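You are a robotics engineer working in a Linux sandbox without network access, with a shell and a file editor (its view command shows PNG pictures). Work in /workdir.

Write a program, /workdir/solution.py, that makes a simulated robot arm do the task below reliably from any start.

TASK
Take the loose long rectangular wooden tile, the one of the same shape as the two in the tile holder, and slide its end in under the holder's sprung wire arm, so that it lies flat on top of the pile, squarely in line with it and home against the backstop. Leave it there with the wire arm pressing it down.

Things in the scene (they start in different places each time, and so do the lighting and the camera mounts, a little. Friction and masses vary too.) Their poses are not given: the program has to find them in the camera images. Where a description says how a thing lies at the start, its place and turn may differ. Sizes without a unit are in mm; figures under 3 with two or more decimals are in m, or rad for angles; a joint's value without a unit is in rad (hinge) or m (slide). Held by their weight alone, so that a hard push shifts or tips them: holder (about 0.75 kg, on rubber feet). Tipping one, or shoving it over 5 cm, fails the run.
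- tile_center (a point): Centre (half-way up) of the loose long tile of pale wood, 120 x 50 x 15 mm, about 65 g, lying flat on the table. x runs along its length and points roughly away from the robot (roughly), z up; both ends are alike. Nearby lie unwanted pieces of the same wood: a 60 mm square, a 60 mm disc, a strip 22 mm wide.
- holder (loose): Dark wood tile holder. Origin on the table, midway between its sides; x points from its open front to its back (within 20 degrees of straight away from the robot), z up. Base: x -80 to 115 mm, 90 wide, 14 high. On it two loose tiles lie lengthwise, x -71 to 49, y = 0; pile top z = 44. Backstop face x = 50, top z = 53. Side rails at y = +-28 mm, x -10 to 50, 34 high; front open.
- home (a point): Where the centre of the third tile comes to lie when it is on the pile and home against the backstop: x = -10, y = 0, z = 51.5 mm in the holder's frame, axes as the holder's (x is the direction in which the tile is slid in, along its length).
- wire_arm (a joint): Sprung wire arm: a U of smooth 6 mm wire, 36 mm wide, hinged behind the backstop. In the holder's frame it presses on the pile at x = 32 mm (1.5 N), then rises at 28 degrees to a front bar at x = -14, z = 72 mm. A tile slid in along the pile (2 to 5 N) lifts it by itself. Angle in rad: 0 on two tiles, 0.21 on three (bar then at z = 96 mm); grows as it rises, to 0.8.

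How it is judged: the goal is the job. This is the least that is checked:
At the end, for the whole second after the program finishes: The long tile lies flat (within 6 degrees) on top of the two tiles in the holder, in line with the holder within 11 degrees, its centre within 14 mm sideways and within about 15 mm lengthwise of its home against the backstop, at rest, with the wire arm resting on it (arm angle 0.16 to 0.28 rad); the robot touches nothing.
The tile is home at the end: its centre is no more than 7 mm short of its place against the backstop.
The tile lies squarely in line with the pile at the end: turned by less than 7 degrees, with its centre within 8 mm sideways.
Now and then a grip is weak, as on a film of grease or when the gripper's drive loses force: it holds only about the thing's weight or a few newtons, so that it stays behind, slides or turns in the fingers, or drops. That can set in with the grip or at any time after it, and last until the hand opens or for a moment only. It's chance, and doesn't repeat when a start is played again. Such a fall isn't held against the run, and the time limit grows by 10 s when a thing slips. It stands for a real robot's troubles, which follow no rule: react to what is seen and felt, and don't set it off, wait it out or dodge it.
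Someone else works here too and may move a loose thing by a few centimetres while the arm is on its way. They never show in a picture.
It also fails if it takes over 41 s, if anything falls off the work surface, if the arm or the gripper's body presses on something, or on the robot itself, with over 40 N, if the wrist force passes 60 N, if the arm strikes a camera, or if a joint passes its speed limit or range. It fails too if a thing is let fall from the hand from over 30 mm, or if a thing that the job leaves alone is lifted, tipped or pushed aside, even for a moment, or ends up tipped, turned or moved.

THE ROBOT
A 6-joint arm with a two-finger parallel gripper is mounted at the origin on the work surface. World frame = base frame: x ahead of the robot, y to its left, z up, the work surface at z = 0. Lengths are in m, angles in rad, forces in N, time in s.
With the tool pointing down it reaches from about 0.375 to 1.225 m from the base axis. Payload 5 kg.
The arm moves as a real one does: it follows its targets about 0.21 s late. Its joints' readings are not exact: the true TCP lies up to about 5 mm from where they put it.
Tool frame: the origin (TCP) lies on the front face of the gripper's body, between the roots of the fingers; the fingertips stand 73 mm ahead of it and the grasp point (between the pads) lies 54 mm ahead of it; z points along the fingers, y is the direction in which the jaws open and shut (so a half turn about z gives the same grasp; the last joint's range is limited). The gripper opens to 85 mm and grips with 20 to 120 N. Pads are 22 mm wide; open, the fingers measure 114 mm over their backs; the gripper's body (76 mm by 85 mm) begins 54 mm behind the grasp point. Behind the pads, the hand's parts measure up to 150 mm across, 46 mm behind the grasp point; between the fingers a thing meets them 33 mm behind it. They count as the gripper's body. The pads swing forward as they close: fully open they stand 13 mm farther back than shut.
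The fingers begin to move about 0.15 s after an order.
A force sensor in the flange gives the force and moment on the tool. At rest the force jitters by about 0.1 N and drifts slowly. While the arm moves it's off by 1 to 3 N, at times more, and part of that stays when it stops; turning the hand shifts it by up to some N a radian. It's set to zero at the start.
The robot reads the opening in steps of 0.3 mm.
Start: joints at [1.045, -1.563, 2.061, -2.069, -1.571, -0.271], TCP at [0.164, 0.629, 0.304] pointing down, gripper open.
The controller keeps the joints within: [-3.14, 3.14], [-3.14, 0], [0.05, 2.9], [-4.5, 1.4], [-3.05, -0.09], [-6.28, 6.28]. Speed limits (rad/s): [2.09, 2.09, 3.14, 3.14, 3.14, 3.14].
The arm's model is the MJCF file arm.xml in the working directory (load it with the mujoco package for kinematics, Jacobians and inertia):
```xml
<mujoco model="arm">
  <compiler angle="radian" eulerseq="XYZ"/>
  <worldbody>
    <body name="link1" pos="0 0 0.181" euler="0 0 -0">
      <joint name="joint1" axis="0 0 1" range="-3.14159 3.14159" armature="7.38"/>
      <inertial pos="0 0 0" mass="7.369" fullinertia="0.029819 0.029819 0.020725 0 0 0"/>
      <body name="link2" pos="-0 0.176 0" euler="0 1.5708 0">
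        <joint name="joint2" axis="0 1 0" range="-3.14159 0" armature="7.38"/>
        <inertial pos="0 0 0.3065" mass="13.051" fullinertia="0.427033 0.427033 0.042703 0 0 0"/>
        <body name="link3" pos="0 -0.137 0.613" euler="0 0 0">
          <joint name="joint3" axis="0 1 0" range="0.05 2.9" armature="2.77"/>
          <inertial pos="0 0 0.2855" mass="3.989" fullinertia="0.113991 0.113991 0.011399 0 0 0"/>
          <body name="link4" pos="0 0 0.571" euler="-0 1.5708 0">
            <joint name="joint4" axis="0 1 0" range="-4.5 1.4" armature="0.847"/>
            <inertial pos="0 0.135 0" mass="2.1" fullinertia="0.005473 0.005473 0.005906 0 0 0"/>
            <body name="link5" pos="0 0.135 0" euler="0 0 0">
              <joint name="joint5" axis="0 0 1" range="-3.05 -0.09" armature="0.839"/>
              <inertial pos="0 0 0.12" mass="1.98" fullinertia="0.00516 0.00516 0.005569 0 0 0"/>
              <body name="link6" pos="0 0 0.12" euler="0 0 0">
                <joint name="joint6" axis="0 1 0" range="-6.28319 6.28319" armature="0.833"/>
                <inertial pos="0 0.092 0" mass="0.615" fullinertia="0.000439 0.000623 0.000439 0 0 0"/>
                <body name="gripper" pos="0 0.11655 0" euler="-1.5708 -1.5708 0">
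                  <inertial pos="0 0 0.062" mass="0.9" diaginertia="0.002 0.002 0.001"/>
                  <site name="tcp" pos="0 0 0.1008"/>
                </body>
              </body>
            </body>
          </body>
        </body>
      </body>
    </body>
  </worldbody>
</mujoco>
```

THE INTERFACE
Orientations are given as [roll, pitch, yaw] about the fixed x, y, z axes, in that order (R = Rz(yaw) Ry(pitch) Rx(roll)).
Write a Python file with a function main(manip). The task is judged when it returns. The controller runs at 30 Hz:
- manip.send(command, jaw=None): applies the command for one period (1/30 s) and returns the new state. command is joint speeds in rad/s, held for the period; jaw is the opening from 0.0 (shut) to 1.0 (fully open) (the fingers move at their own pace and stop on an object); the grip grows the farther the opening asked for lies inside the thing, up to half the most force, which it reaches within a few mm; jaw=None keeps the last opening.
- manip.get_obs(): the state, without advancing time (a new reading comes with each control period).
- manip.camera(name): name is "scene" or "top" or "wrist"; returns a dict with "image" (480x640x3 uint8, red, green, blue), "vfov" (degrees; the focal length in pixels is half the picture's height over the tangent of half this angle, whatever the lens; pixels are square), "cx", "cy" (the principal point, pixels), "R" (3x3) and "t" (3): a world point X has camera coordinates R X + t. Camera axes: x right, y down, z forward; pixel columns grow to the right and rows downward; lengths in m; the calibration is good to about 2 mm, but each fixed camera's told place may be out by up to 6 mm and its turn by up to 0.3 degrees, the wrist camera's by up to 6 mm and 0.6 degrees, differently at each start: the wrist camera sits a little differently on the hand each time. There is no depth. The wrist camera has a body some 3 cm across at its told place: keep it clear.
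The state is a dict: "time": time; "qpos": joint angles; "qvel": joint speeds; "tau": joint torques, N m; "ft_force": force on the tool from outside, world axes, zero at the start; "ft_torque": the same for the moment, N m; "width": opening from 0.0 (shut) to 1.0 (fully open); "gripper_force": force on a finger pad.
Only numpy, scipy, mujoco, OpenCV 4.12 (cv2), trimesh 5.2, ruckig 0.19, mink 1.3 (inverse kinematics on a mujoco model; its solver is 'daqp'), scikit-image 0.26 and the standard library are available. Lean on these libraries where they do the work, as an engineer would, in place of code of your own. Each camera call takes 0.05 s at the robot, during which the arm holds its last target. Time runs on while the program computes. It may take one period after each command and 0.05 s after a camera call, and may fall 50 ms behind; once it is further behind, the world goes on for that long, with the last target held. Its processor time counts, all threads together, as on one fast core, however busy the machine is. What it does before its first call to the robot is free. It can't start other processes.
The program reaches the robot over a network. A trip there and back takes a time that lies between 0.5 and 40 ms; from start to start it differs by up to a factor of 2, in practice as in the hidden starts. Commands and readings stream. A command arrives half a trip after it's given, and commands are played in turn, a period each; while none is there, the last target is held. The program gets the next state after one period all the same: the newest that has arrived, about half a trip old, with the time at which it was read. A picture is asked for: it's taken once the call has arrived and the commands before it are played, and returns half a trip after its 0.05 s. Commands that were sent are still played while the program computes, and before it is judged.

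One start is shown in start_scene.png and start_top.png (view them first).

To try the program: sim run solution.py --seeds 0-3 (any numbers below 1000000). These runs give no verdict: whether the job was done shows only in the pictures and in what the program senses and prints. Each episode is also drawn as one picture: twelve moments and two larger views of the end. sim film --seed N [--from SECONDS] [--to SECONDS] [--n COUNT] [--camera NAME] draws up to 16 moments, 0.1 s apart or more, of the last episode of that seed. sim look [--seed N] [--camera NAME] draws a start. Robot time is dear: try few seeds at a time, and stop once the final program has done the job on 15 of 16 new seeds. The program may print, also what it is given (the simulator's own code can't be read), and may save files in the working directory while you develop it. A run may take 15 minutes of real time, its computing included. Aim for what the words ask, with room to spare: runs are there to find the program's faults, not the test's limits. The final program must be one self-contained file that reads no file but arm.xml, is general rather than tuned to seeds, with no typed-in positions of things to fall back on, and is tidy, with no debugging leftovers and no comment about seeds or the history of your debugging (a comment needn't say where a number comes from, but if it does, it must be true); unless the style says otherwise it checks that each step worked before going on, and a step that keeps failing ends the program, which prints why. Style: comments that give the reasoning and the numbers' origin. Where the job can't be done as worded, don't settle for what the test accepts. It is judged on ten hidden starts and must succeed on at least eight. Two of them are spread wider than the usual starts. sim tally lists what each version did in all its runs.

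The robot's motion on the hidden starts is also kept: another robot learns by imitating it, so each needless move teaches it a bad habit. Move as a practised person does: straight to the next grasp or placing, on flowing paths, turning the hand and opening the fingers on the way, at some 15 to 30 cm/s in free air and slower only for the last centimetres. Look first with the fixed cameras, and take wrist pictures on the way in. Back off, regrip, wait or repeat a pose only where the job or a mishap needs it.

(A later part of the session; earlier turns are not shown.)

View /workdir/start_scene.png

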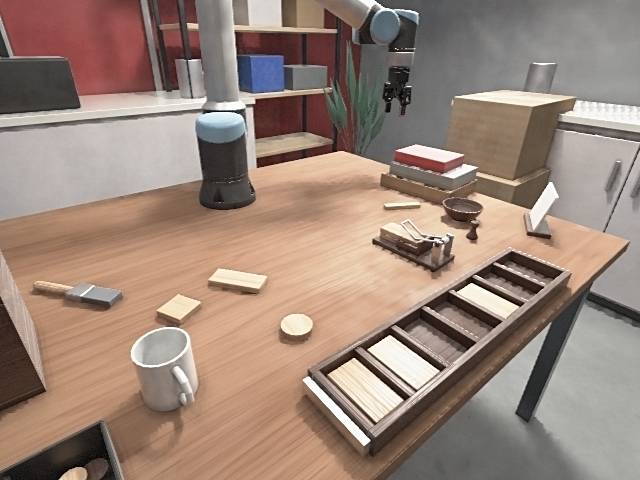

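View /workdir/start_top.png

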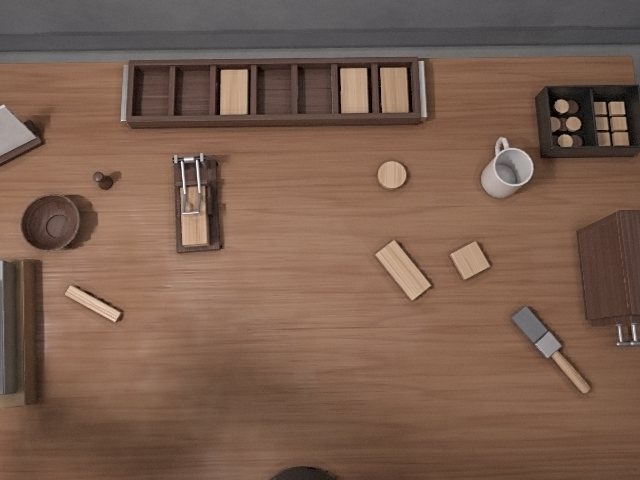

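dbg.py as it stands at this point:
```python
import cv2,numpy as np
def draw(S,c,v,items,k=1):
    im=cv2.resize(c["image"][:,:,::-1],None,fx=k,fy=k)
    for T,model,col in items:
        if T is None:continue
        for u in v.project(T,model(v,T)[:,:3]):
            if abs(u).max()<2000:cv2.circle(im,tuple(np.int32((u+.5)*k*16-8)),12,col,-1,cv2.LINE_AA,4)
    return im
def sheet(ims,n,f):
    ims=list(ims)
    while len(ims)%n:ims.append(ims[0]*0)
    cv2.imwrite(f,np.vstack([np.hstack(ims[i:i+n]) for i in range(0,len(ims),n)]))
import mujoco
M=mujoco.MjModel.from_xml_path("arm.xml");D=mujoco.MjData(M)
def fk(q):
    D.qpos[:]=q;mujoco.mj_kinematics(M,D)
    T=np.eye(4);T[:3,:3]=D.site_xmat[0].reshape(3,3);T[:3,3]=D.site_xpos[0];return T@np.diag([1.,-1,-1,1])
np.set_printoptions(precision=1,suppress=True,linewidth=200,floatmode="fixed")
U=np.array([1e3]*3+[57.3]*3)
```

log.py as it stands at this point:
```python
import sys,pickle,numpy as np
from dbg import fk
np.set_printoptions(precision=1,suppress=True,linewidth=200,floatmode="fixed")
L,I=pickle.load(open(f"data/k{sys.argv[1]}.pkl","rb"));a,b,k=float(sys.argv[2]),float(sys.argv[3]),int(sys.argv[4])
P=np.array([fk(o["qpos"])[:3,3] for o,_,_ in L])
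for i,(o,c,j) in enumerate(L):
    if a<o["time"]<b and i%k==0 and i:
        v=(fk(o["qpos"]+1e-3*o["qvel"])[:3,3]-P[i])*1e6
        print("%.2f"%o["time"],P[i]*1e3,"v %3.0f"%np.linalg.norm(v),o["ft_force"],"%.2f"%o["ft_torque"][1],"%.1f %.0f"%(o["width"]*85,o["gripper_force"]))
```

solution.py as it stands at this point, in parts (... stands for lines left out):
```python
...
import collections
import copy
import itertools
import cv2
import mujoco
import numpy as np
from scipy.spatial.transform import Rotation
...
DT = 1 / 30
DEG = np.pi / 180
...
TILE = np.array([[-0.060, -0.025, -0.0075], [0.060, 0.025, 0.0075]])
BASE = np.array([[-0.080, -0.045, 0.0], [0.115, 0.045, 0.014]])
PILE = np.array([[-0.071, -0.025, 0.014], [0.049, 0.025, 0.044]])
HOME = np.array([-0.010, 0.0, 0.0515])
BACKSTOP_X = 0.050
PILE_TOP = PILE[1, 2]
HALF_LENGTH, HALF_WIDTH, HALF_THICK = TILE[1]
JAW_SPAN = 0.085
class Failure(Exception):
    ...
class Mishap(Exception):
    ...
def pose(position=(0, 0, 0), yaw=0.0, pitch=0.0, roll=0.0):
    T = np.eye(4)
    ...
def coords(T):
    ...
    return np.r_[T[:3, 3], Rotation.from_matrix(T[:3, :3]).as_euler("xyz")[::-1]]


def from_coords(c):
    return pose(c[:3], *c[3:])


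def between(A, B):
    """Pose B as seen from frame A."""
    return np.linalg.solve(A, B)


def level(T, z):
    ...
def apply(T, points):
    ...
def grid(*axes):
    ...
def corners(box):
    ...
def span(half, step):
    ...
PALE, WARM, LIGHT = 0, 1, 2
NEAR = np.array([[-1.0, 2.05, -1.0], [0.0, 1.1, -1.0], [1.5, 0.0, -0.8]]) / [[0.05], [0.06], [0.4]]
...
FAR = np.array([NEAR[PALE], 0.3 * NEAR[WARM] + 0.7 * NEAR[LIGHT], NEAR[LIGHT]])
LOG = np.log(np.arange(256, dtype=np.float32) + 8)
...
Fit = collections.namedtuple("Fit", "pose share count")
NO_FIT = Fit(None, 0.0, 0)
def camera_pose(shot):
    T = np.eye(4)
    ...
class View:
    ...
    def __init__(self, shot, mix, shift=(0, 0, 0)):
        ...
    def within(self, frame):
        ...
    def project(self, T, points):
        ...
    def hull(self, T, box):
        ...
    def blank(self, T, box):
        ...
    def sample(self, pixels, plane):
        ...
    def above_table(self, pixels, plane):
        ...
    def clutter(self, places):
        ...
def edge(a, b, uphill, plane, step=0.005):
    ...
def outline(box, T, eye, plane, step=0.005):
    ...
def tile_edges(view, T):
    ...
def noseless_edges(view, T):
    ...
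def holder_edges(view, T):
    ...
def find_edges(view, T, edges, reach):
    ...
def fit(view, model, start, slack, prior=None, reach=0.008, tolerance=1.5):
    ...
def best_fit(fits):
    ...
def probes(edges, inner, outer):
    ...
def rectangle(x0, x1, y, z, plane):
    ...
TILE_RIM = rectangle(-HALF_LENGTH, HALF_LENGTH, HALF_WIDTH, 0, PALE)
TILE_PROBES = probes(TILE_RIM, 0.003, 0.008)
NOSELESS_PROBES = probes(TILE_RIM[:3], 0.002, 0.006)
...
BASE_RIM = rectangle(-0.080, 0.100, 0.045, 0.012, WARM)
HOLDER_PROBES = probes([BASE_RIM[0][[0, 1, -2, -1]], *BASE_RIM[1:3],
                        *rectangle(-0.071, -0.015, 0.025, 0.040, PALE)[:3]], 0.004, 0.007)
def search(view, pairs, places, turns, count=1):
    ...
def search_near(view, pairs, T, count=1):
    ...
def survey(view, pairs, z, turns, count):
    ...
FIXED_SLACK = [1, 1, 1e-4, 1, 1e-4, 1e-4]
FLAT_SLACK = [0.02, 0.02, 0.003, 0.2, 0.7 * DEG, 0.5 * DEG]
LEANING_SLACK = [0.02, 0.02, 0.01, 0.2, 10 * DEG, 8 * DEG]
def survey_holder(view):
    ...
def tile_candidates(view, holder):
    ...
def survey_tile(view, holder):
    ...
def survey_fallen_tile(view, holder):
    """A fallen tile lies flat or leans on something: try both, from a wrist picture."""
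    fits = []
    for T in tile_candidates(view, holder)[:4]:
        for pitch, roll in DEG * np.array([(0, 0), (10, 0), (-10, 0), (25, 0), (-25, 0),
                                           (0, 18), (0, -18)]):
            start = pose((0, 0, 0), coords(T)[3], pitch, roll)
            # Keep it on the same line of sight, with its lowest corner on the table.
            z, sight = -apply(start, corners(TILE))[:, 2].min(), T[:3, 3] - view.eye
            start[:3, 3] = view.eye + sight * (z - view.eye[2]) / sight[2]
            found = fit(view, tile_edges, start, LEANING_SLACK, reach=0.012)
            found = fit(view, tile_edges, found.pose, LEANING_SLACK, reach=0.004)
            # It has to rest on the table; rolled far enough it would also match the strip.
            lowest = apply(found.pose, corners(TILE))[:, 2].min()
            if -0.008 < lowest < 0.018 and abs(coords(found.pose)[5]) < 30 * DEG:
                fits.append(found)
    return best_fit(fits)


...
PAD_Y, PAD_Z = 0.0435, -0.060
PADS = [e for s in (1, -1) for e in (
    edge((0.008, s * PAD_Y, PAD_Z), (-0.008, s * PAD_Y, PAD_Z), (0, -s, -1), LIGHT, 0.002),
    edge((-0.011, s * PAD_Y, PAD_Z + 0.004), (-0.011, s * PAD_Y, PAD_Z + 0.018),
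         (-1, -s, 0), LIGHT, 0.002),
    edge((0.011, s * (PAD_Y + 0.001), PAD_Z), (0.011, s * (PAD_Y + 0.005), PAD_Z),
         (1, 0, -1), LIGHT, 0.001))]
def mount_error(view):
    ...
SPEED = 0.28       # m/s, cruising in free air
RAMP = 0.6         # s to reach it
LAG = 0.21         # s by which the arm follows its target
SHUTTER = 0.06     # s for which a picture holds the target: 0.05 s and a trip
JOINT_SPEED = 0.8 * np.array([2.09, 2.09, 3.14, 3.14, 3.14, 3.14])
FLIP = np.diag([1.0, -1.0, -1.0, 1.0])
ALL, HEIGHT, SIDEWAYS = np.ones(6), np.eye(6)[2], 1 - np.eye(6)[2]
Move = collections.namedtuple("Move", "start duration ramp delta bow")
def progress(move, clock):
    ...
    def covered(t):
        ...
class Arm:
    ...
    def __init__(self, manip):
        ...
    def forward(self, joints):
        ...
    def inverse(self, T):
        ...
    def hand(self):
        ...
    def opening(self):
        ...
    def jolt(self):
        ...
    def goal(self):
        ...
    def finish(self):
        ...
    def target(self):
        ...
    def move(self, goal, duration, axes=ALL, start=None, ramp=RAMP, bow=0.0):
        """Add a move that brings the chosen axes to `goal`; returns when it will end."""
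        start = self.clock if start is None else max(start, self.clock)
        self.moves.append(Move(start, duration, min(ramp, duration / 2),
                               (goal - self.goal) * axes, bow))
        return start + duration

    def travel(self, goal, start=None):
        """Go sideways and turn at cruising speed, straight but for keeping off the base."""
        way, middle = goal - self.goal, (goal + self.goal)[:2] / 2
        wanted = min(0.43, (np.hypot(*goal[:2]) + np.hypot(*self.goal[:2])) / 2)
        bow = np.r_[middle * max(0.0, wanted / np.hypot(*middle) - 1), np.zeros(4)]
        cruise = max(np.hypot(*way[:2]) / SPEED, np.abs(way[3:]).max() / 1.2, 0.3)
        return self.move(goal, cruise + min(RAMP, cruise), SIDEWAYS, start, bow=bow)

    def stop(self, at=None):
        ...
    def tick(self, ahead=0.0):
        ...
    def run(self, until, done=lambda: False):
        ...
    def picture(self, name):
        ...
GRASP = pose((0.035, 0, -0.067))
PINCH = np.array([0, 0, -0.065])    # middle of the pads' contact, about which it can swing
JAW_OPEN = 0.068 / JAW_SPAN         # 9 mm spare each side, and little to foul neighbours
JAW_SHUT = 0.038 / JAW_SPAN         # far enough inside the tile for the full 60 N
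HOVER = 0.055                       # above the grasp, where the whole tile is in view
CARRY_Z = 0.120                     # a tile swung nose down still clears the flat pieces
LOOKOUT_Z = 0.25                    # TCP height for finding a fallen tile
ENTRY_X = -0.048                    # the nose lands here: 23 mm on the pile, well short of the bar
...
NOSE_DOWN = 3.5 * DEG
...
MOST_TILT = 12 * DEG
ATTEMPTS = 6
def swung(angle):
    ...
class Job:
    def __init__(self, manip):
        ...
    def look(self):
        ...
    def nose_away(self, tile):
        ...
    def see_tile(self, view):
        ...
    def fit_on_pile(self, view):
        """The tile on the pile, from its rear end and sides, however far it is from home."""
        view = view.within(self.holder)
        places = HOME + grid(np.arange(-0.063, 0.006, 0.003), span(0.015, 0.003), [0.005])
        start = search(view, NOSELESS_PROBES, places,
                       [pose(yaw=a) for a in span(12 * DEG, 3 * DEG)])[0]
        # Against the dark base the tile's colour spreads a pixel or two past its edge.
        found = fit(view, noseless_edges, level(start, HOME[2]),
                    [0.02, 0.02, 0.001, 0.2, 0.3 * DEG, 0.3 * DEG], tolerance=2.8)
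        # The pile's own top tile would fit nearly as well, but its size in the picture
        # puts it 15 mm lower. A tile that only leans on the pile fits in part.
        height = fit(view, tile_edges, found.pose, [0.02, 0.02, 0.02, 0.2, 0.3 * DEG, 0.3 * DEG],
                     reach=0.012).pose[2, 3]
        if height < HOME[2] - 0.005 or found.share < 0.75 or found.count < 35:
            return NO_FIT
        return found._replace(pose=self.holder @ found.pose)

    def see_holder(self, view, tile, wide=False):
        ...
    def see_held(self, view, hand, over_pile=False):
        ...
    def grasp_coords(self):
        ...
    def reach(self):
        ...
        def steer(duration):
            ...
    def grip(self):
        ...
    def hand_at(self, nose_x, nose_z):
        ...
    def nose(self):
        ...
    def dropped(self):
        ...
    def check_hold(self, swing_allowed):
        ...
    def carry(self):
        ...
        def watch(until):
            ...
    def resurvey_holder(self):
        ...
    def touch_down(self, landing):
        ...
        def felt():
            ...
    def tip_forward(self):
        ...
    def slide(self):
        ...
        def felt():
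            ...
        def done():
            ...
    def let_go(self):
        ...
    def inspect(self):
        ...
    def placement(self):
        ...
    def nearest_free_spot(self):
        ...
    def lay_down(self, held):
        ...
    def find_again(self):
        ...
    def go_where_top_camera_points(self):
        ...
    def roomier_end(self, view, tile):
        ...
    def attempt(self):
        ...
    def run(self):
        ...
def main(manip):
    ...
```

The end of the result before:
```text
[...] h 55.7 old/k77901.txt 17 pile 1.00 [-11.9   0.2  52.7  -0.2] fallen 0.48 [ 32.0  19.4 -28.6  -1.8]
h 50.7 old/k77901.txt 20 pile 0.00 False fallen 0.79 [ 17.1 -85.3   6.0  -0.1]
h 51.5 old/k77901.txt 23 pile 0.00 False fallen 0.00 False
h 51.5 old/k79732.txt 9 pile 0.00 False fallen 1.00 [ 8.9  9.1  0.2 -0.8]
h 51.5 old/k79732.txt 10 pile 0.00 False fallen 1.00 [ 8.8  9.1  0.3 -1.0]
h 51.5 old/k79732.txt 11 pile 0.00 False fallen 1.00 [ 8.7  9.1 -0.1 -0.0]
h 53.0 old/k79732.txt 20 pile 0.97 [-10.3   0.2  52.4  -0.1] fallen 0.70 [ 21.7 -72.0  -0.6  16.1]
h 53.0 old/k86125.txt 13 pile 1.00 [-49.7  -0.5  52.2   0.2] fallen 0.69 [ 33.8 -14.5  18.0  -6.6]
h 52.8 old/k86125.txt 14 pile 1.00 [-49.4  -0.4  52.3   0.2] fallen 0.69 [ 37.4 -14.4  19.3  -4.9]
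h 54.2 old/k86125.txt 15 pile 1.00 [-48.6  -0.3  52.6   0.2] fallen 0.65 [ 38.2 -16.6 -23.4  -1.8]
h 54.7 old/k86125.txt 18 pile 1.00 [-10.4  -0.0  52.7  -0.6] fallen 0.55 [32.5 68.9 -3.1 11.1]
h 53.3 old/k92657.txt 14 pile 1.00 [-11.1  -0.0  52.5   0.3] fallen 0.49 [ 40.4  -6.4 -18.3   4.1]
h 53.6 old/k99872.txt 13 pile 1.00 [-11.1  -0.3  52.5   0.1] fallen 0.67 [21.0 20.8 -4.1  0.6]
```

```bash
cd /workdir; sed -i 's/if height < HOME\[2\] - 0.005/if height < HOME[2] - 0.003/' solution.py; cat > c2.py <<'E'
import pickle,numpy as np,solution as S,cv2
from dbg import *
L,I=pickle.load(open("old/k77901.pkl","rb"));c=I[20][1];v=S.View(c,S.NEAR);b=S.survey_fallen_tile(v,S.pose((.496,.23,0),.27));print(b.share,b.count)
cv2.imwrite("m.png",draw(S,c,v,[(b.pose,S.tile_edges,(255,0,0))]))
E
python c2.py; sed -n '/^# -* the job/,$p' solution.py
```

View /workdir/m.png

```text
0.8 36
# ---------------------------------------------------------------- the job

# The tile's pose in the hand. Held 35 mm behind its centre, the fingers end 20 mm short
# of the wire's front bar and the nose stays in the wrist picture. Gripping 50 mm, the
# tips stand about 70 mm from the TCP, which leaves them 4 mm above the tile's underside.
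GRASP = pose((0.035, 0, -0.067))
PINCH = np.array([0, 0, -0.065])    # middle of the pads' contact, about which it can swing
JAW_OPEN = 0.068 / JAW_SPAN         # 9 mm spare each side, and little to foul neighbours
JAW_SHUT = 0.038 / JAW_SPAN         # far enough inside the tile for the full 60 N
HOVER = 0.055                       # above the grasp, where the whole tile is in view
CARRY_Z = 0.120                     # a tile swung nose down still clears the flat pieces
LOOKOUT_Z = 0.25                    # TCP height for finding a fallen tile
ENTRY_X = -0.048                    # the nose lands here: 23 mm on the pile, well short of the bar
# Slid in slightly nose down, only the nose touches the pile. That contact is soft, since
# the tile can swing in the pads, and it keeps the wire's force on the holder's feet.
NOSE_DOWN = 3.5 * DEG
# Tilting the hand much farther back would fold the elbow to its limit near the base.
MOST_TILT = 12 * DEG
ATTEMPTS = 6


def swung(angle):
    """The tile's pose in the hand after swinging nose down about the pinch."""
    return pose(PINCH, pitch=angle) @ pose(-PINCH) @ GRASP


class Job:
    def __init__(self, manip):
        self.arm = Arm(manip)
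        self.overview = View(manip.camera("top"), FAR)
        shot = manip.camera("wrist")
        self.mount = between(self.arm.hand, camera_pose(shot))
        self.mount_error = mount_error(View(shot, NEAR).within(self.arm.hand))

        holder = survey_holder(self.overview)
        if holder.share < 0.45:
            raise Failure("the holder is not to be seen in the top picture")
        tile = survey_tile(self.overview, holder.pose)
        if tile.share < 0.6:
            raise Failure("the loose tile is not to be seen in the top picture")
        self.holder = holder.pose
        self.table_z = 0.0           # where the wrist camera finds the table
        self.lying = "flat"          # or "leaning", or "on pile"
        self.slope = 0.0             # of a tile too steep to tilt the hand to
        self.tile = self.nose_away(tile.pose)
        self.free_spot = self.tile   # where it lay is sure to have room for it
        self.held = GRASP            # the tile's pose in the hand, as last seen

    # ---- looking

    def look(self):
        """A wrist picture with the hand blanked out, and the hand's pose at that moment."""
        shot = self.arm.picture("wrist")
        hand = camera_pose(shot) @ np.linalg.inv(self.mount)
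        view = View(shot, NEAR, hand[:3, :3] @ self.mount_error)
        gap = self.arm.opening / 2
        view.blank(hand, np.array([[-0.1, -0.08, -0.003], [0.015, 0.08, 0.003]]))
        for side in (1, -1):
            view.blank(hand, np.array([[-0.05, side * gap, -0.071], [0.013, side * 0.08, -0.01]]))
        return view, hand

    def nose_away(self, tile):
        """Both ends are alike: the nose is the one that points the way the holder does."""
        return tile if tile[:3, 0] @ self.holder[:3, 0] >= 0 else tile @ pose(yaw=np.pi)

    def see_tile(self, view):
        """Update the pose of the tile where it lies; False if it cannot be made out."""
        if self.lying == "on pile":
            found = self.fit_on_pile(view)
        elif self.lying == "leaning":
            # No search here: what it leans on is likely of the same wood.
            found = fit(view, tile_edges, self.tile, LEANING_SLACK)
        else:
            fits = [fit(view, tile_edges, T, FLAT_SLACK, level(T, HALF_THICK))
                    for T in [self.tile] + search_near(view, TILE_PROBES, self.tile)]
            found = best_fit(f for f in fits if abs(f.pose[2, 3] - HALF_THICK) < 0.012)
        if found.share < 0.55 or found.count < 25:
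            return False
        self.tile = found.pose if self.lying == "leaning" else level(found.pose, found.pose[2, 3])
        if self.lying == "flat":
            self.table_z = self.tile[2, 3] - HALF_THICK
        return True

    def fit_on_pile(self, view):
        """The tile on the pile, from its rear end and sides, however far it is from home."""
        view = view.within(self.holder)
        places = HOME + grid(np.arange(-0.063, 0.006, 0.003), span(0.015, 0.003), [0.005])
        start = search(view, NOSELESS_PROBES, places,
                       [pose(yaw=a) for a in span(12 * DEG, 3 * DEG)])[0]
        # Against the dark base the tile's colour spreads a pixel or two past its edge.
        found = fit(view, noseless_edges, level(start, HOME[2]),
                    [0.02, 0.02, 0.001, 0.2, 0.3 * DEG, 0.3 * DEG], tolerance=2.8)
        # The pile's own top tile would fit nearly as well, but its size in the picture
        # puts it 15 mm lower. A tile that only leans on the pile fits in part.
        height = fit(view, tile_edges, found.pose, [0.02, 0.02, 0.02, 0.2, 0.3 * DEG, 0.3 * DEG],
                     reach=0.012).pose[2, 3]
        if height < HOME[2] - 0.003 or found.share < 0.75 or found.count < 35:
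            return NO_FIT
        return found._replace(pose=self.holder @ found.pose)

    def see_holder(self, view, tile, wide=False):
        """Update the holder's pose from the parts that show beside the tile."""
        view.blank(tile, TILE + [[-0.001], [0.001]])
        starts = [self.holder] + (search_near(view, HOLDER_PROBES, self.holder, 3) if wide else [])
        slack = [0.006, 0.006, 0.001, 3 * DEG, 0.5 * DEG, 0.3 * DEG]
        # Little of it may show, so weigh the points that match against those that do not.
        found = max((fit(view, holder_edges, T, slack, level(T, self.table_z)) for T in starts),
                    key=lambda f: f.count * (2 - 1 / max(f.share, 0.01)))
        seen = found.share > 0.55 and found.count >= 18
        if seen:
            self.holder = level(found.pose, found.pose[2, 3])
        return seen

    def see_held(self, view, hand, over_pile=False):
        """The tile's pose in the hand, or None if it is not to be seen there."""
        view = view.within(hand)
        model = noseless_edges if over_pile else tile_edges
        found = fit(view, model, self.held,
                    [0.003, 0.002, 0.001, 2 * DEG, 2 * DEG, 0.3 * DEG], reach=0.004)
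        if found.share < 0.8:
            # Between the pads it can only swing about the pinch and slide.
            places = PINCH + grid(span(0.02, 0.004), [0], np.arange(-0.014, 0.003, 0.004))
            turns = [pose(-PINCH) @ swung(a) for a in np.arange(-12, 85, 6) * DEG]
            start = search(view, NOSELESS_PROBES if over_pile else TILE_PROBES, places, turns)[0]
            slipped = max((fit(view, model, T, [0.01, 0.002, 0.004, 2 * DEG, 10 * DEG, DEG])
                           for T in (self.held, start)), key=lambda f: f.share)
            # Pale things below hide some edges, so a poor fit alone is no proof of a slip.
            if slipped.share > max(0.6, found.share + 0.15):
                found = slipped
        return found.pose if found.share > 0.35 else None

    # ---- steps

    def grasp_coords(self):
        hand = self.tile @ np.linalg.inv(swung(self.slope))
        # Beside a leaning tile the lower fingertip could otherwise reach the table.
        tips = apply(hand, grid([-0.011, 0.011], [-0.042, 0.042], [-0.067]))
        hand[2, 3] += max(0.0, 0.001 - tips[:, 2].min())
        return coords(hand)

    def reach(self):
        """Bring the open fingers down round the tile, steering by wrist pictures."""
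        arm = self.arm
        above = self.grasp_coords() + HOVER * HEIGHT
        arrival = arm.travel(above)
        sinking = 0.6 + abs(arm.goal[2] - above[2]) / 0.15
        arrival = max(arrival, arm.move(above, sinking, HEIGHT, arrival + 0.1 - sinking) - 0.1)
        arm.jaw = JAW_OPEN

        def steer(duration):
            """Look and blend in the change; returns its size, None without a sighting."""
            before = self.grasp_coords()
            if not self.see_tile(self.look()[0]):
                return None
            change = self.grasp_coords() - before
            size = np.linalg.norm(change[:3]) + 0.03 * abs(change[3])
            arm.move(arm.goal + change, duration + size / 0.1)
            return size

        if arrival - arm.clock > 1.0:
            arm.run(arrival - 0.75)
            steer(0.6)
        arm.run(arrival - 0.3)
        for _ in range(4):
            size = steer(0.4)
            if size is None or size > 0.012:
                arm.run(arm.finish + (LAG if size is None else -0.2))
                continue
            # Check once more on the way down, while the tips are well above the tile.
            landing = arm.move(self.grasp_coords(), 1.0, HEIGHT, arrival - 0.25)
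            arm.run(landing - 0.65)
            size = steer(0.35)
            if size is not None and size < 0.006:
                break
            arm.stop()
            arm.run(arm.move(self.grasp_coords() + HOVER * HEIGHT, 0.7))
        else:
            raise Mishap("the wrist camera cannot make out the tile")
        if arm.run(arm.finish + 0.1, lambda: arm.jolt[2] > 10):
            arm.stop(coords(arm.hand) + 0.005 * HEIGHT)
            raise Mishap("a finger met something on the way down")

    def grip(self):
        """Close on the tile, and note how it sits in the hand."""
        arm = self.arm
        for last_try in (False, True):
            # The pads swing forward as they close; closing gradually keeps them from
            # slamming the tile onto the table.
            for jaw in np.linspace(arm.jaw, JAW_SHUT, 12):
                arm.jaw = jaw
                arm.tick()
            firm = arm.run(arm.clock + 0.5, lambda: arm.state["gripper_force"] > 40)
            if firm or last_try or self.dropped():
                break
            print("The grip is weak: closing again.")
            self.let_go()
        view, hand = self.look()
        if abs(arm.opening - 2 * HALF_WIDTH) > 0.005:
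            raise Mishap("the fingers did not close on the tile")
        self.held = between(hand, self.tile)
        found = fit(view.within(hand), noseless_edges if self.lying == "on pile" else tile_edges,
                    self.held, [0.003, 0.005, 0.001, 3 * DEG, 0.5 * DEG, 0.3 * DEG], reach=0.005)
        if found.share > 0.5:
            self.held = found.pose

    def hand_at(self, nose_x, nose_z):
        """Hand coordinates that put the nose's lower edge at this place in the holder."""
        tile = pose((nose_x, 0, nose_z), pitch=NOSE_DOWN) @ pose((-HALF_LENGTH, 0, HALF_THICK))
        return coords(self.holder @ tile @ np.linalg.inv(self.held))

    def nose(self):
        """The nose's lower edge, in the holder's frame."""
        tile = between(self.holder, self.arm.hand @ self.held)
        return apply(tile, np.array([HALF_LENGTH, 0, -HALF_THICK]))

    def dropped(self):
        return self.arm.opening < 2 * HALF_WIDTH - 0.006

    def check_hold(self, swing_allowed):
        """Look at the tile in the hand. Follow a small slip; after a big one, lay it down."""
        view, hand = self.look()
        if self.dropped():
            raise Mishap("the tile fell from the fingers")
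        nose = self.nose()
        over_pile = abs(nose[1]) < 0.06 and nose[0] > PILE[0, 0] - 0.015
        seen = self.see_held(view, hand, over_pile)
        if seen is None or abs(coords(seen)[4]) > swing_allowed or abs(seen[0, 3] - GRASP[0, 3]) > 0.012:
            # Out of the camera's sight yet still between the fingers, it hangs straight down.
            self.lay_down(swung(80 * DEG) if seen is None else seen)
            raise Mishap("the tile slipped in the fingers")
        # The pose seen on the table is the best; keep it unless the change exceeds the noise.
        change = np.abs(coords(seen) - coords(self.held))
        if change[:3].max() > 0.002 or change[3] > 1.5 * DEG or change[4] > 4 * DEG:
            self.held = seen
        return view, hand @ seen

    def carry(self):
        """Lift the tile and take it over in one arch, to end just above the pile."""
        arm = self.arm
        start = arm.clock
        arm.move(arm.goal + (CARRY_Z - self.tile[2, 3]) * HEIGHT, 1.1)
        # A grip too weak to lift it leaves the nose on the table; see that before moving off.
        arm.run(start + 0.5, self.dropped)
        self.check_hold(9 * DEG)
        arrival = max(arm.travel(self.hand_at(ENTRY_X, 0)), start + 1.5)

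        def watch(until):
            """Run on, then check the grip and steer by the holder if it is in view."""
            arm.run(until, self.dropped)
            view, tile = self.check_hold(15 * DEG)
            arm.tick()  # both fits together would outlast the time allowed per picture
            seen = abs(self.nose()[1]) < 0.17 and self.see_holder(view, tile, wide=True)
            entry = self.hand_at(ENTRY_X, 0)
            size = np.hypot(*(entry - arm.goal)[:2])
            arm.move(entry, 0.45 + size / 0.1, SIDEWAYS)
            return seen

        seen = False
        for ahead in np.arange(0.4, arrival - arm.clock - 0.3, 0.5)[::-1]:
            seen = watch(arrival - ahead)
        for _ in range(3):
            if seen:
                break
            seen = watch(arm.finish) or self.resurvey_holder()
        else:
            raise Failure("the holder has gone from view")
        landing = arm.move(self.hand_at(ENTRY_X, PILE_TOP + 0.006), 1.0, HEIGHT, arm.finish - 0.5)
        watch(landing - 0.4)
        return landing

    def resurvey_holder(self):
        """Look for the holder in a new top picture; the wrist camera has to confirm it."""
        found = survey_holder(View(self.arm.picture("top"), FAR))
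        if found.share > 0.45:
            self.holder = found.pose
            self.arm.travel(self.hand_at(ENTRY_X, 0))
        return False

    def touch_down(self, landing):
        """Sink the last millimetres until the nose is felt on the pile."""
        arm = self.arm
        # The pictures give the height to about 2 mm; go 3 mm beyond.
        end = arm.move(self.hand_at(ENTRY_X, PILE_TOP - 0.003), 0.7, HEIGHT,
                       max(landing, arm.finish - 0.2) - 0.3, ramp=0.2)

        def felt():
            # Higher up the arm is still braking, which upsets the sensor by about 1 N.
            return arm.jolt[2] > (1.3 if self.nose()[2] < PILE_TOP + 0.005 else 3.0)

        if arm.run(end + LAG, lambda: self.dropped() or felt()):
            arm.stop(np.where(HEIGHT, coords(arm.hand) - 0.001, arm.goal))

    def tip_forward(self):
        """Regripped on the pile: raise the rear end a little, leaving the nose down."""
        x, _, z = self.nose()
        self.arm.run(self.arm.move(self.hand_at(x, z - 0.001), 0.5) - 0.25)

    def slide(self):
        """Slide the tile along the pile, under the wire, until the backstop is felt."""
        arm = self.arm
        beyond = BACKSTOP_X + 0.006     # aimed at, in case the pictures put it too near
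        begin = self.nose()[0]
        # Briskly up to the last 20 mm, which go at 15 mm/s.
        brisk = max(beyond - 0.020, begin)
        handover = arm.move(self.hand_at(brisk, 0), 0.5 + (brisk - begin) / 0.07, SIDEWAYS, ramp=0.5)
        arm.move(self.hand_at(beyond, 0), 1.6, SIDEWAYS, handover - 0.45, ramp=0.3)
        pushes = []

        def felt():
            # The moment about the wrist shows the push with less noise than the force
            # does: about 0.27 N m per N. Past the wire's bend the push falls to under
            # 2 N, and on the backstop it rises again until the holder slides.
            x = self.nose()[0]
            if x < max(BACKSTOP_X - 0.020, begin + 0.002):
                return False
            pushes.append(arm.state["ft_torque"] @ self.holder[:3, 1])
            return x > BACKSTOP_X - 0.005 and pushes[-1] > min(pushes) + 0.3

        def done():
            if self.dropped() or np.linalg.norm(arm.jolt) > 15:
                raise Mishap("the tile was lost or jammed on the way in")
            return felt()

        # Look before the wire is met and while it lifts: its 2 to 5 N can shift the
        # holder, or push a weakly held tile back through the fingers. The last mark
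        # comes round again only if the holder has given way.
        for mark in (-0.025, 0.010, 0.030, 0.030, 0.030):
            if self.nose()[0] > mark:
                continue
            arm.run(arm.finish + LAG, lambda: done() or self.nose()[0] > mark)
            view, hand = self.look()
            seen = self.see_held(view, hand, over_pile=True)
            # By the wire the pile carries the tile, so it is safe to let go and regrip.
            if mark > 0 and seen is not None and seen[0, 3] < self.held[0, 3] - 0.006:
                arm.stop()
                return
            if not self.see_holder(view, hand @ self.held):
                self.see_holder(view, hand @ self.held, wide=True)
            goal = self.hand_at(beyond, 0)
            arm.move(goal, 0.5 + np.hypot(*(goal - arm.goal)[:2]) / 0.03, SIDEWAYS)
        if arm.run(arm.finish + LAG, done):
            # The reading is a little old: stay where the hand will have got to.
            arm.stop(coords(arm.hand @ pose((0.0007, 0, 0))))

    def let_go(self):
        arm = self.arm
        arm.jaw = JAW_OPEN
        arm.run(arm.clock + 0.6, lambda: arm.opening > 2 * HALF_WIDTH + 0.004)

    def inspect(self):
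        """Rise clear and see how the tile lies on the pile."""
        arm = self.arm
        arm.run(arm.move(arm.goal + (HOVER + 0.015) * HEIGHT, 0.9) - 0.1)
        view, _ = self.look()
        self.lying = "on pile"
        if not self.see_tile(view):
            raise Mishap("the tile is not on the pile")
        self.see_holder(view, self.tile)

    def placement(self):
        """Whether the tile is home, with room to spare of the 7 mm, 8 mm and 7 degrees
        allowed, and the figures in words."""
        x, y, _, yaw = coords(between(self.holder, self.tile))[:4]
        home = HOME[0] - x < 0.004 and abs(y) < 0.005 and abs(yaw) < 4 * DEG
        return home, (f"{(HOME[0] - x) * 1e3:.1f} mm short of the backstop, "
                      f"{y * 1e3:.1f} mm sideways, turned {yaw / DEG:.1f} degrees")

    # ---- mishaps

    def nearest_free_spot(self):
        """The nearest bare patch of table that takes the tile and the fingers."""
        here = coords(self.arm.hand @ GRASP)
        spots = here[:3] * [1, 1, 0] + grid(span(0.2, 0.02), span(0.2, 0.02), [0])
        patch = apply(pose(yaw=here[3]), grid(span(0.11, 0.01), span(0.08, 0.01), [0]))
        radius = np.linalg.norm(spots, axis=1)
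        free = ((self.overview.clutter(spots[:, None] + patch) < 0.01) & (radius > 0.45)
                & (radius < 0.7) & (np.linalg.norm(spots - self.holder[:3, 3], axis=1) > 0.17))
        choices = [pose(p + [0, 0, HALF_THICK], here[3]) for p in spots[free]] + [self.free_spot]
        return min(choices, key=lambda T: np.linalg.norm(T[:2, 3] - here[:2]))

    def lay_down(self, held):
        """Lay a tile that is not level in the hand flat on the table.

        Nose up, the hand tilts to level it. Nose down, the nose lands first and the
        hand draws back and down, so that the tile swings flat in the pads.
        """
        arm = self.arm
        arm.stop()
        pinch = apply(np.linalg.inv(held), PINCH)
        tilt = pose(pitch=max(0.0, -coords(held)[4]))
        held = tilt @ held
        hang = -apply(held, corners(TILE))[:, 2].min()
        # Drawing back a little more than the swing asks for drags the nose, which helps
        # the tile to turn flat instead of propping the hand up.
        draw = (HALF_LENGTH - pinch[0]) * (1 - np.cos(coords(held)[4])) * 1.15
        # Stop 5 mm short: pressing a flat tile on the table would be a rigid contact.
        flat_z = min(hang, HALF_THICK + max(pinch[2], 0.0) - PINCH[2]) + 0.005
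        just_lifted = arm.hand[2, 3] - hang < 0.012 and np.hypot(*(arm.hand - self.tile)[:2, 3]) < 0.07
        if just_lifted and self.lying == "flat":
            end = coords(level(arm.hand, flat_z) @ pose((-draw, 0, 0)))
        else:
            last = level(self.nearest_free_spot() @ np.linalg.inv(GRASP), flat_z)
            first = coords(level(last @ pose((draw, 0, 0)), hang + 0.015) @ tilt)
            clear = max(arm.goal[2], first[2] + 0.02, CARRY_Z - GRASP[2, 3]) * HEIGHT
            risen = arm.move(clear, 0.3 + 7 * (clear[2] - arm.goal[2]), HEIGHT)
            arrival = arm.travel(first, risen - 0.4)
            arm.run(arm.move(first, 0.4 + 6 * (clear[2] - first[2]), HEIGHT, arrival - 0.3) - 0.3,
                    self.dropped)
            end = coords(last @ tilt)
        if not self.dropped():
            duration = 0.7 + 6 * draw
            arm.move(end, duration, SIDEWAYS)
            arm.move(end, duration, HEIGHT, arm.clock + 3 * draw)
            if arm.run(arm.finish + LAG, lambda: self.dropped() or np.linalg.norm(arm.jolt) > 12):
                arm.stop(coords(arm.hand) + 0.001 * HEIGHT)

    def find_again(self):
        """Open, rise and find the tile wherever it has come to lie."""
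        arm = self.arm
        arm.stop()
        self.let_go()
        # Mostly it lies right below. Failing that, look from higher and farther back (the
        # camera sees little behind the fingers), and then ask the top camera.
        low = max(arm.goal[2] + 0.02, HALF_THICK - GRASP[2, 3] + HOVER + 0.015)
        for attempt, (z, back) in enumerate([(low, 0), (LOOKOUT_Z, 0.04)] + 2 * [(LOOKOUT_Z, 0)]):
            lookout = coords(level(from_coords(arm.goal), z) @ pose((-back, 0, 0)))
            risen = arm.move(lookout, 0.6 + 4 * abs(z - arm.goal[2]), HEIGHT)
            arm.move(lookout, 0.6, SIDEWAYS, risen - 0.6)
            arm.run(arm.finish)
            view, _ = self.look()
            found, lying = survey_fallen_tile(view, self.holder), "leaning"
            on_pile = self.fit_on_pile(view)
            if found.share < 0.85 and on_pile.share > found.share:
                found, lying = on_pile, "on pile"
            if found.share > 0.8 and found.count >= 40:
                break
            if attempt in (1, 2):
                self.go_where_top_camera_points()
        else:
            raise Failure("the tile was lost, or lies in a way that cannot be grasped")
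        self.tile = self.nose_away(found.pose)
        if lying == "leaning" and self.tile[2, 2] > np.cos(5 * DEG) and self.tile[2, 3] < 0.013:
            lying, self.tile = "flat", level(self.tile, HALF_THICK)
        if lying != "on pile":
            self.tile = self.roomier_end(view, self.tile)
        pitch = coords(self.tile)[4]
        self.lying, self.slope = lying, pitch if abs(pitch) > MOST_TILT else 0.0

    def go_where_top_camera_points(self):
        arm = self.arm
        for _ in range(2):
            found = survey_tile(View(arm.picture("top"), FAR), self.holder)
            if found.share > 0.65:
                hand = self.nose_away(found.pose) @ np.linalg.inv(GRASP)
                arm.travel(coords(level(hand, LOOKOUT_Z)))
                return
            # The arm itself may hide it: swing it aside.
            arm.run(arm.travel(coords(pose(yaw=0.3) @ from_coords(arm.goal))) + LAG)

    def roomier_end(self, view, tile):
        """Take the tile by its other end if something lies where the fingers would land."""
        tips = grid(span(0.014, 0.004), [-0.046, -0.040, -0.034, 0.034, 0.040, 0.046], [0])
        ends = [tile, tile @ pose(yaw=np.pi)]
        near, far = view.clutter(np.array([apply(T, tips - [GRASP[0, 3], 0, 0]) for T in ends]))
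        return ends[int(near > far + 0.1)]

    # ---- the whole

    def attempt(self):
        self.reach()
        self.grip()
        if self.slope:
            self.lay_down(self.held)
            raise Mishap("the tile lay steeply and had to be laid flat first")
        if self.lying == "on pile":
            self.tip_forward()
        else:
            self.touch_down(self.carry())
        self.slide()
        self.let_go()
        self.inspect()

    def run(self):
        for _ in range(ATTEMPTS):
            try:
                self.attempt()
            except Mishap as mishap:
                trouble = str(mishap)
                print(f"Mishap: {trouble}.")
                self.find_again()
            if self.lying == "on pile":
                home, figures = self.placement()
                if home:
                    self.arm.run(self.arm.finish + LAG)
                    return f"The tile is home: {figures}."
                trouble = f"the tile lies {figures}"
                print(f"Not home yet: {trouble}.")
        raise Failure(f"after {ATTEMPTS} attempts, {trouble}")


def main(manip):
    try:
        print(Job(manip).run())
    except Failure as failure:
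        print(f"Giving up: {failure}.")
```

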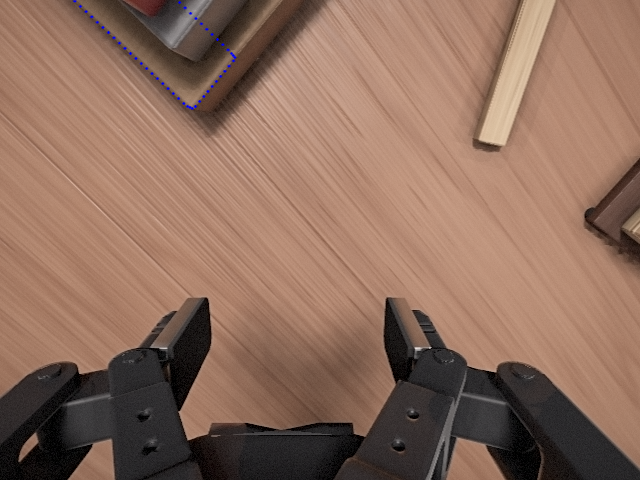

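```bash
cd /workdir; python - <<'E'
s=open("solution.py").read()
def rep(a,b):
    global s
    assert s.count(a)==1,(s.count(a),a)
    s=s.replace(a,b)
rep('''def between(A, B):''','''def difference(a, b):
    """Coordinates a less b, the short way round in yaw."""
    d = a - b
    d[3] = (d[3] + np.pi) % (2 * np.pi) - np.pi
    return d


def between(A, B):''')
rep("(goal - self.goal) * axes, bow","difference(goal, self.goal) * axes, bow")
rep("way, middle = goal - self.goal,","way, middle = difference(goal, self.goal),")
rep("change = self.grasp_coords() - before","change = difference(self.grasp_coords(), before)")
rep("abs(coords(found.pose)[5]) < 30 * DEG:\n                fits.append(found)\n    return best_fit(fits)","abs(coords(found.pose)[5]) < 30 * DEG:\n                fits.append(found)\n    # Its outline has 68 points; any corner at the picture's edge would match half of them.\n    return best_fit(f for f in fits if f.count >= 48)")
rep("if found.share > 0.8 and found.count >= 40:","if found.share > 0.8:")
rep('''        self.held = GRASP            # the tile's pose in the hand, as last seen
''','''        self.held = GRASP            # the tile's pose in the hand, as last seen
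        self.unloaded = 0.0          # the sensor's upward reading with nothing touched
''')
rep('''            raise Mishap("a finger met something on the way down")
''','''            raise Mishap("a finger met something on the way down")
        self.unloaded = np.median(arm.forces, 0)[2]
''')
rep('''                raise Mishap("the tile was lost or jammed on the way in")
''','''                raise Mishap("the tile was lost or jammed on the way in")
            # The nose alone swings in the pads at about 5 N. More means that the tile has
            # sagged and is wedging on the pile's edge: give way upwards, 3 mm/s per N.
            excess = arm.state["ft_force"][2] - self.unloaded - 7.0
            arm.origin[2] += 0.003 * np.clip(excess, 0, 5) * DT
''')
open("solution.py","w").write(s)
E
cat > cfg.json <<'E'
{"86125":{"stage":"slide","after":0.3,"dur":0.25,"mm":49.85},
 "79732":{"stage":"slide","after":0.5,"dur":0.2,"mm":49.87},
 "34894":{"stage":"carry","after":1.0,"dur":0.22,"mm":49.83}}
E
sim run dev.py --seeds 0,1,6 | grep -v drawn; for k in 86125 79732 34894; do grep -E "held|nose" data/k$k.txt | tail -n +4|cut -c1-80;echo; done; python log.py 86125 8.7 11.6 3;python log.py 79732 9.5 12.3 3
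```

```text
seed 0: ran (26.33 s, 0.38 s of it while the program computed)
  peaks (forces smoothed over 0.04 s; joint_speed as a share of its limit): {'wrist_N': 20.54, 'joint_speed': 0.32}
  printed:
    Mishap: the tile was lost or jammed on the way in.
    Mishap: the tile lay steeply and had to be laid flat first.
    The tile is home: 1.2 mm short of the backstop, 0.2 mm sideways, turned -0.6 degrees.
    key 86125 mount [ 4.1  1.3 -1.0]
seed 1: ran (32.68 s, 0.41 s of it while the program computed)
  peaks (forces smoothed over 0.04 s; joint_speed as a share of its limit): {'wrist_N': 20.13, 'joint_speed': 0.42}
  printed:
    Mishap: the tile was lost or jammed on the way in.
    Mishap: the tile lay steeply and had to be laid flat first.
    Mishap: the tile fell from the fingers.
    The tile is home: 1.1 mm short of the backstop, 0.4 mm sideways, turned -0.2 degrees.
    key 79732 mount [ 4.7 -4.5 -0.1]
seed 6: stopped at 8.42 s: the force at the wrist passed 60 N (8.42 s, 0.12 s of it while the program computed)
  peaks (forces smoothed over 0.04 s; joint_speed as a share of its limit): {'wrist_N': 61.81, 'joint_speed': 0.33}
  printed:
    Mishap: the tile slipped in the fingers.
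    key 34894 mount [ 2.4  1.3 -3.1]
3 run
5.46 carry nose [ 184.3 -188.9    0.0]
6.05   #6 held [ 35.1  -0.4 -68.0   0.4   0.8  -0.0] 1.0 48
6.88   #7 held [ 34.6   0.4 -68.4  -0.5   1.0  -0.0] 0.85 41
7.37   #8 held [ 29.7   1.2 -64.0   0.6 -10.0  -0.1] 0.86 31
8.22   #9 held [ 28.6   0.1 -72.0  -0.2  -3.6  -0.1] 1.0 37
8.26 touch_down nose [-53.4  -2.4  60.0]
8.46 slide nose [-53.6  -2.4  43.8]
9.26 find_again nose [-25.5   0.0  50.9]
9.26 let_go nose [-25.5   0.0  50.9]
10.48 reach nose [-3.5 -0.1 76.6]
11.97 grip nose [-64.2   0.7  10.0]
      held [ 35.1  -0.4 -52.3   0.3 -23.2  -0.0] 0.77
12.53 lay_down nose [-61.7   0.1  49.0]
15.37 find_again nose [-121.2  113.9    4.9]
15.37 let_go nose [-121.2  113.9    4.9]
16.69 reach nose [-102.4  114.2   95.6]
18.18 grip nose [-120.3  114.7   40.6]
      held [ 35.1  -0.3 -67.6   0.1   0.3  -0.0] 1.0
18.74 carry nose [-117.9  114.9   -0.4]
19.33   #18 held [ 35.1  -0.4 -67.9   0.3   0.7  -0.1] 0.98 47
19.99   #19 held [ 34.7  -0.3 -68.2   0.2   0.5  -0.0] 0.71 34
20.72   #20 held [ 28.6   0.0 -71.7  -0.3  -4.0   0.0] 1.0 37
20.75 touch_down nose [-54.9   1.4  75.9]
21.38 slide nose [-49.1   0.2  44.2]
22.27   #21 held [ 27.9  -0.1 -71.1  -0.1  -6.1   0.1] 0.97 36
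22.77   #22 held [ 28.2  -0.2 -70.7  -0.0  -6.1   0.1] 0.82 31
23.13   #23 held [ 37.4  -0.0 -65.1  -0.2   0.2   0.2] 0.89 34
23.67 let_go nose [45.5  0.1 42.0]
23.90 inspect nose [46.7  0.1 42.0]

5.45 carry nose [-252.6 -505.9    0.4]
6.04   #6 held [ 35.4  -0.1 -68.2   0.1   0.7   0.0] 1.0 48
6.66   #7 held [ 35.4   0.1 -68.5  -0.1   0.8   0.0] 1.0 48
7.18   #8 held [ 35.2   0.0 -68.4   0.0   0.7   0.0] 0.9 43
7.67   #9 held [ 35.1   0.1 -68.7   0.0   0.8   0.0] 0.94 45
8.16   #10 held [ 35.2   0.2 -68.6  -0.1   0.8   0.0] 0.88 42
8.97   #11 held [ 35.0  -0.0 -68.5  -0.0   0.4   0.0] 0.92 35
9.01 touch_down nose [-48.5   0.1  72.8]
9.68 slide nose [-48.1   0.0  43.4]
10.57   #12 held None 0.43 22
10.63 find_again nose [-12.6  -0.1  43.3]
10.63 let_go nose [-12.6  -0.1  43.3]
11.82 reach nose [ 5.1 -0.1 65.2]
13.29 grip nose [-50.1   6.9   9.7]
      held [ 32.9  -0.1 -52.5   0.3 -25.1  -0.0] 0.76
13.82 lay_down nose [-54.4   7.1  50.3]
16.78 find_again nose [-121.3 -125.8    5.1]
16.78 let_go nose [-121.3 -125.8    5.1]
18.07 reach nose [-100.9 -126.0   98.3]
19.54 grip nose [-124.8 -126.0   43.2]
      held [ 35.2  -0.1 -67.8   0.2   0.3   0.0] 1.0
20.06 carry nose [-119.3 -126.4    0.3]
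20.65   #21 held [ 35.3  -0.1 -68.1   0.3   0.5  -0.0] 1.0 48
21.17 find_again nose [-107.8 -106.7  102.0]
21.17 let_go nose [-107.8 -106.7  102.0]
22.36 reach nose [-82.0 -63.1 128.3]
24.22 grip nose [-151.5 -117.1    1.6]
      held [ 35.3  -0.1 -68.0   0.1   0.2   0.0] 1.0
24.74 carry nose [-150.8 -117.6    0.5]
25.32   #28 held [ 35.3  -0.1 -68.3   0.2   0.5  -0.0] 1.0 48
26.12   #29 held [ 35.3   0.2 -68.6  -0.1   0.6  -0.0] 0.92 44
26.83   #30 held [ 34.9   0.1 -68.5  -0.1   0.2  -0.0] 0.95 36
26.87 touch_down nose [-48.4  -0.6  75.0]
27.57 slide nose [-48.1  -0.1  43.0]
28.46   #31 held [ 35.0  -0.1 -67.9   0.2  -0.9   0.0] 1.0 38
28.94   #32 held [ 34.9  -0.2 -67.6  -0.0  -1.3   0.0] 0.95 36
29.27   #33 held [ 34.7  -0.3 -67.6  -0.0  -1.6   0.0] 0.84 32
30.03 let_go nose [49.5  0.1 43.5]
30.27 inspect nose [50.4  0.1 43.4]

5.49 carry nose [  34.9 -284.0    0.4]
6.08   #6 held [ 35.4  -0.2 -67.7   0.2   1.2   0.0] 0.88 42
6.47   #7 held [ 35.6   0.1 -68.1  -0.2   1.6   0.0] 0.75 36
6.95   #8 held None 0.24 11
6.95 lay_down nose [   8.7 -191.0  109.8]
8.38 find_again nose [  63.9 -165.9   93.2]
8.38 let_go nose [  63.9 -165.9   93.2]

8.72 [411.9 103.7 136.1] v  12 [ 4.1 -7.0 -1.4] -0.38 48.0 62
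8.82 [412.6 103.9 136.8] v  16 [ 3.5 -6.8 -2.2] -0.35 48.0 62
8.93 [415.0 103.1 137.2] v  36 [ 3.4 -7.1 -1.2] -0.34 48.0 62
9.03 [419.1 101.8 137.4] v  49 [ 3.3 -7.2 -0.8] -0.33 49.7 0
9.12 [424.3 100.0 137.5] v  60 [ 3.8 -6.9 -0.3] -0.36 49.7 0
9.22 [430.2  98.0 137.6] v  62 [ 3.4 -7.3 -1.2] -0.35 45.3 0
9.32 [436.2  95.9 137.6] v  65 [ 4.3 -6.8 -0.9] -0.40 38.1 0
9.43 [441.0  94.1 137.6] v  36 [ 4.0 -7.2 -0.6] -0.41 38.5 0
9.53 [443.3  93.4 137.5] v  15 [ 4.4 -7.2 -1.2] -0.41 52.4 0
9.62 [444.3  93.0 137.5] v   6 [ 4.2 -7.1 -0.4] -0.37 66.7 0
9.72 [444.7  92.8 137.6] v   2 [ 3.7 -7.4 -1.2] -0.37 68.1 0
9.82 [444.8  92.8 138.2] v  13 [ 4.3 -7.5 -1.2] -0.38 68.1 0
9.93 [444.9  92.8 140.3] v  29 [ 4.5 -7.3 -1.2] -0.39 68.1 0
10.03 [445.0  92.7 144.1] v  44 [ 3.9 -6.3 -2.3] -0.32 68.1 0
10.12 [445.0  92.7 148.8] v  46 [ 4.7 -6.3 -1.2] -0.28 68.1 0
10.22 [445.0  92.7 152.9] v  35 [ 3.5 -6.9 -0.5] -0.19 68.1 0
10.52 [444.9  92.8 157.2] v   4 [ 4.2 -6.7 -0.7] -0.14 68.1 0
10.62 [444.7  92.8 157.3] v   7 [ 4.5 -7.1 -0.3] -0.18 68.1 0
10.72 [442.5  93.6 157.0] v  49 [ 5.4 -7.7  0.9] -0.27 68.1 0
10.82 [435.1  96.2 155.6] v 114 [ 5.4 -8.4  0.3] -0.29 68.1 0
10.97 [413.3 103.5 150.2] v 147 [ 5.0 -7.9  0.3] -0.15 68.1 0
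11.07 [401.2 107.6 145.9] v 115 [ 3.6 -6.9 -0.8] -0.03 68.1 0
11.18 [393.6 110.1 141.0] v  76 [ 3.4 -7.1 -0.1] -0.06 68.1 0
11.34 [388.5 112.0 130.0] v  79 [ 4.0 -6.7 -0.4] -0.08 68.1 0
11.44 [387.4 112.4 122.1] v  90 [ 4.4 -7.7 -0.1] -0.12 68.1 0
11.54 [386.7 112.5 112.1] v 109 [ 4.9 -7.6 -0.1] -0.14 68.1 0
9.54 [419.9 263.8 127.6] v  20 [-3.3  0.0 -0.1] -0.09 48.0 62
9.64 [419.9 264.0 125.7] v  17 [-3.7 -0.5  1.2] -0.09 48.0 62
9.74 [420.0 264.2 124.4] v   8 [-4.0 -0.4  4.1] -0.11 48.0 62
9.84 [420.0 264.2 124.1] v   1 [-4.7 -0.5  4.3] -0.10 48.0 62
9.94 [420.4 264.4 124.2] v   9 [-4.9 -0.5  3.7] -0.09 48.0 62
10.04 [421.9 264.9 124.3] v  22 [-4.4 -1.1  3.6] -0.07 48.0 62
10.14 [424.8 265.8 124.4] v  41 [-4.3 -1.2  3.7] -0.07 48.0 62
10.24 [429.3 267.3 124.4] v  55 [-4.7 -0.8  3.4] -0.07 48.0 62
10.34 [435.0 269.2 124.4] v  62 [-4.1 -1.0  3.0] -0.09 48.0 62
10.44 [441.1 271.1 124.3] v  66 [-3.7 -0.4  0.9] -0.09 49.7 0
10.60 [451.7 274.6 124.3] v  70 [-2.5 -0.3 -0.4] -0.14 45.3 0
10.70 [458.0 276.7 124.3] v  63 [-5.7 -1.1  2.0] 0.58 38.1 1
10.80 [462.8 278.2 124.3] v  38 [-11.2  -4.1  11.8] 2.17 39.5 7
10.90 [465.4 279.1 124.3] v  18 [-3.2 -0.2  0.5] -0.12 53.4 0
11.00 [466.4 279.4 124.2] v   8 [-3.6 -0.6  0.1] -0.10 67.4 0
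11.10 [466.9 279.5 124.3] v   4 [-3.6 -0.2  0.0] -0.09 68.1 0
11.20 [467.0 279.6 125.0] v  13 [-3.5 -0.4 -0.1] -0.09 68.1 0
11.30 [467.1 279.6 127.3] v  34 [-3.7 -0.3 -0.7] -0.09 68.1 0
11.40 [467.1 279.6 131.3] v  46 [-3.1 -0.4 -0.6] -0.07 68.1 0
11.50 [467.1 279.7 136.0] v  45 [-3.5 -0.5 -0.4] -0.03 68.1 0
11.60 [467.1 279.7 140.1] v  33 [-4.1 -0.1 -0.3] 0.01 68.1 0
11.85 [467.1 279.6 144.0] v   5 [-3.9 -0.8 -0.3] 0.03 68.1 0
11.95 [466.9 279.6 144.3] v   9 [-3.4 -0.8 -0.5] -0.01 68.1 0
12.05 [464.3 279.0 144.4] v  50 [-2.3 -0.5 -0.0] -0.10 68.1 0
12.15 [456.2 277.3 144.2] v 113 [-2.1  0.0 -0.3] -0.11 68.1 0
```

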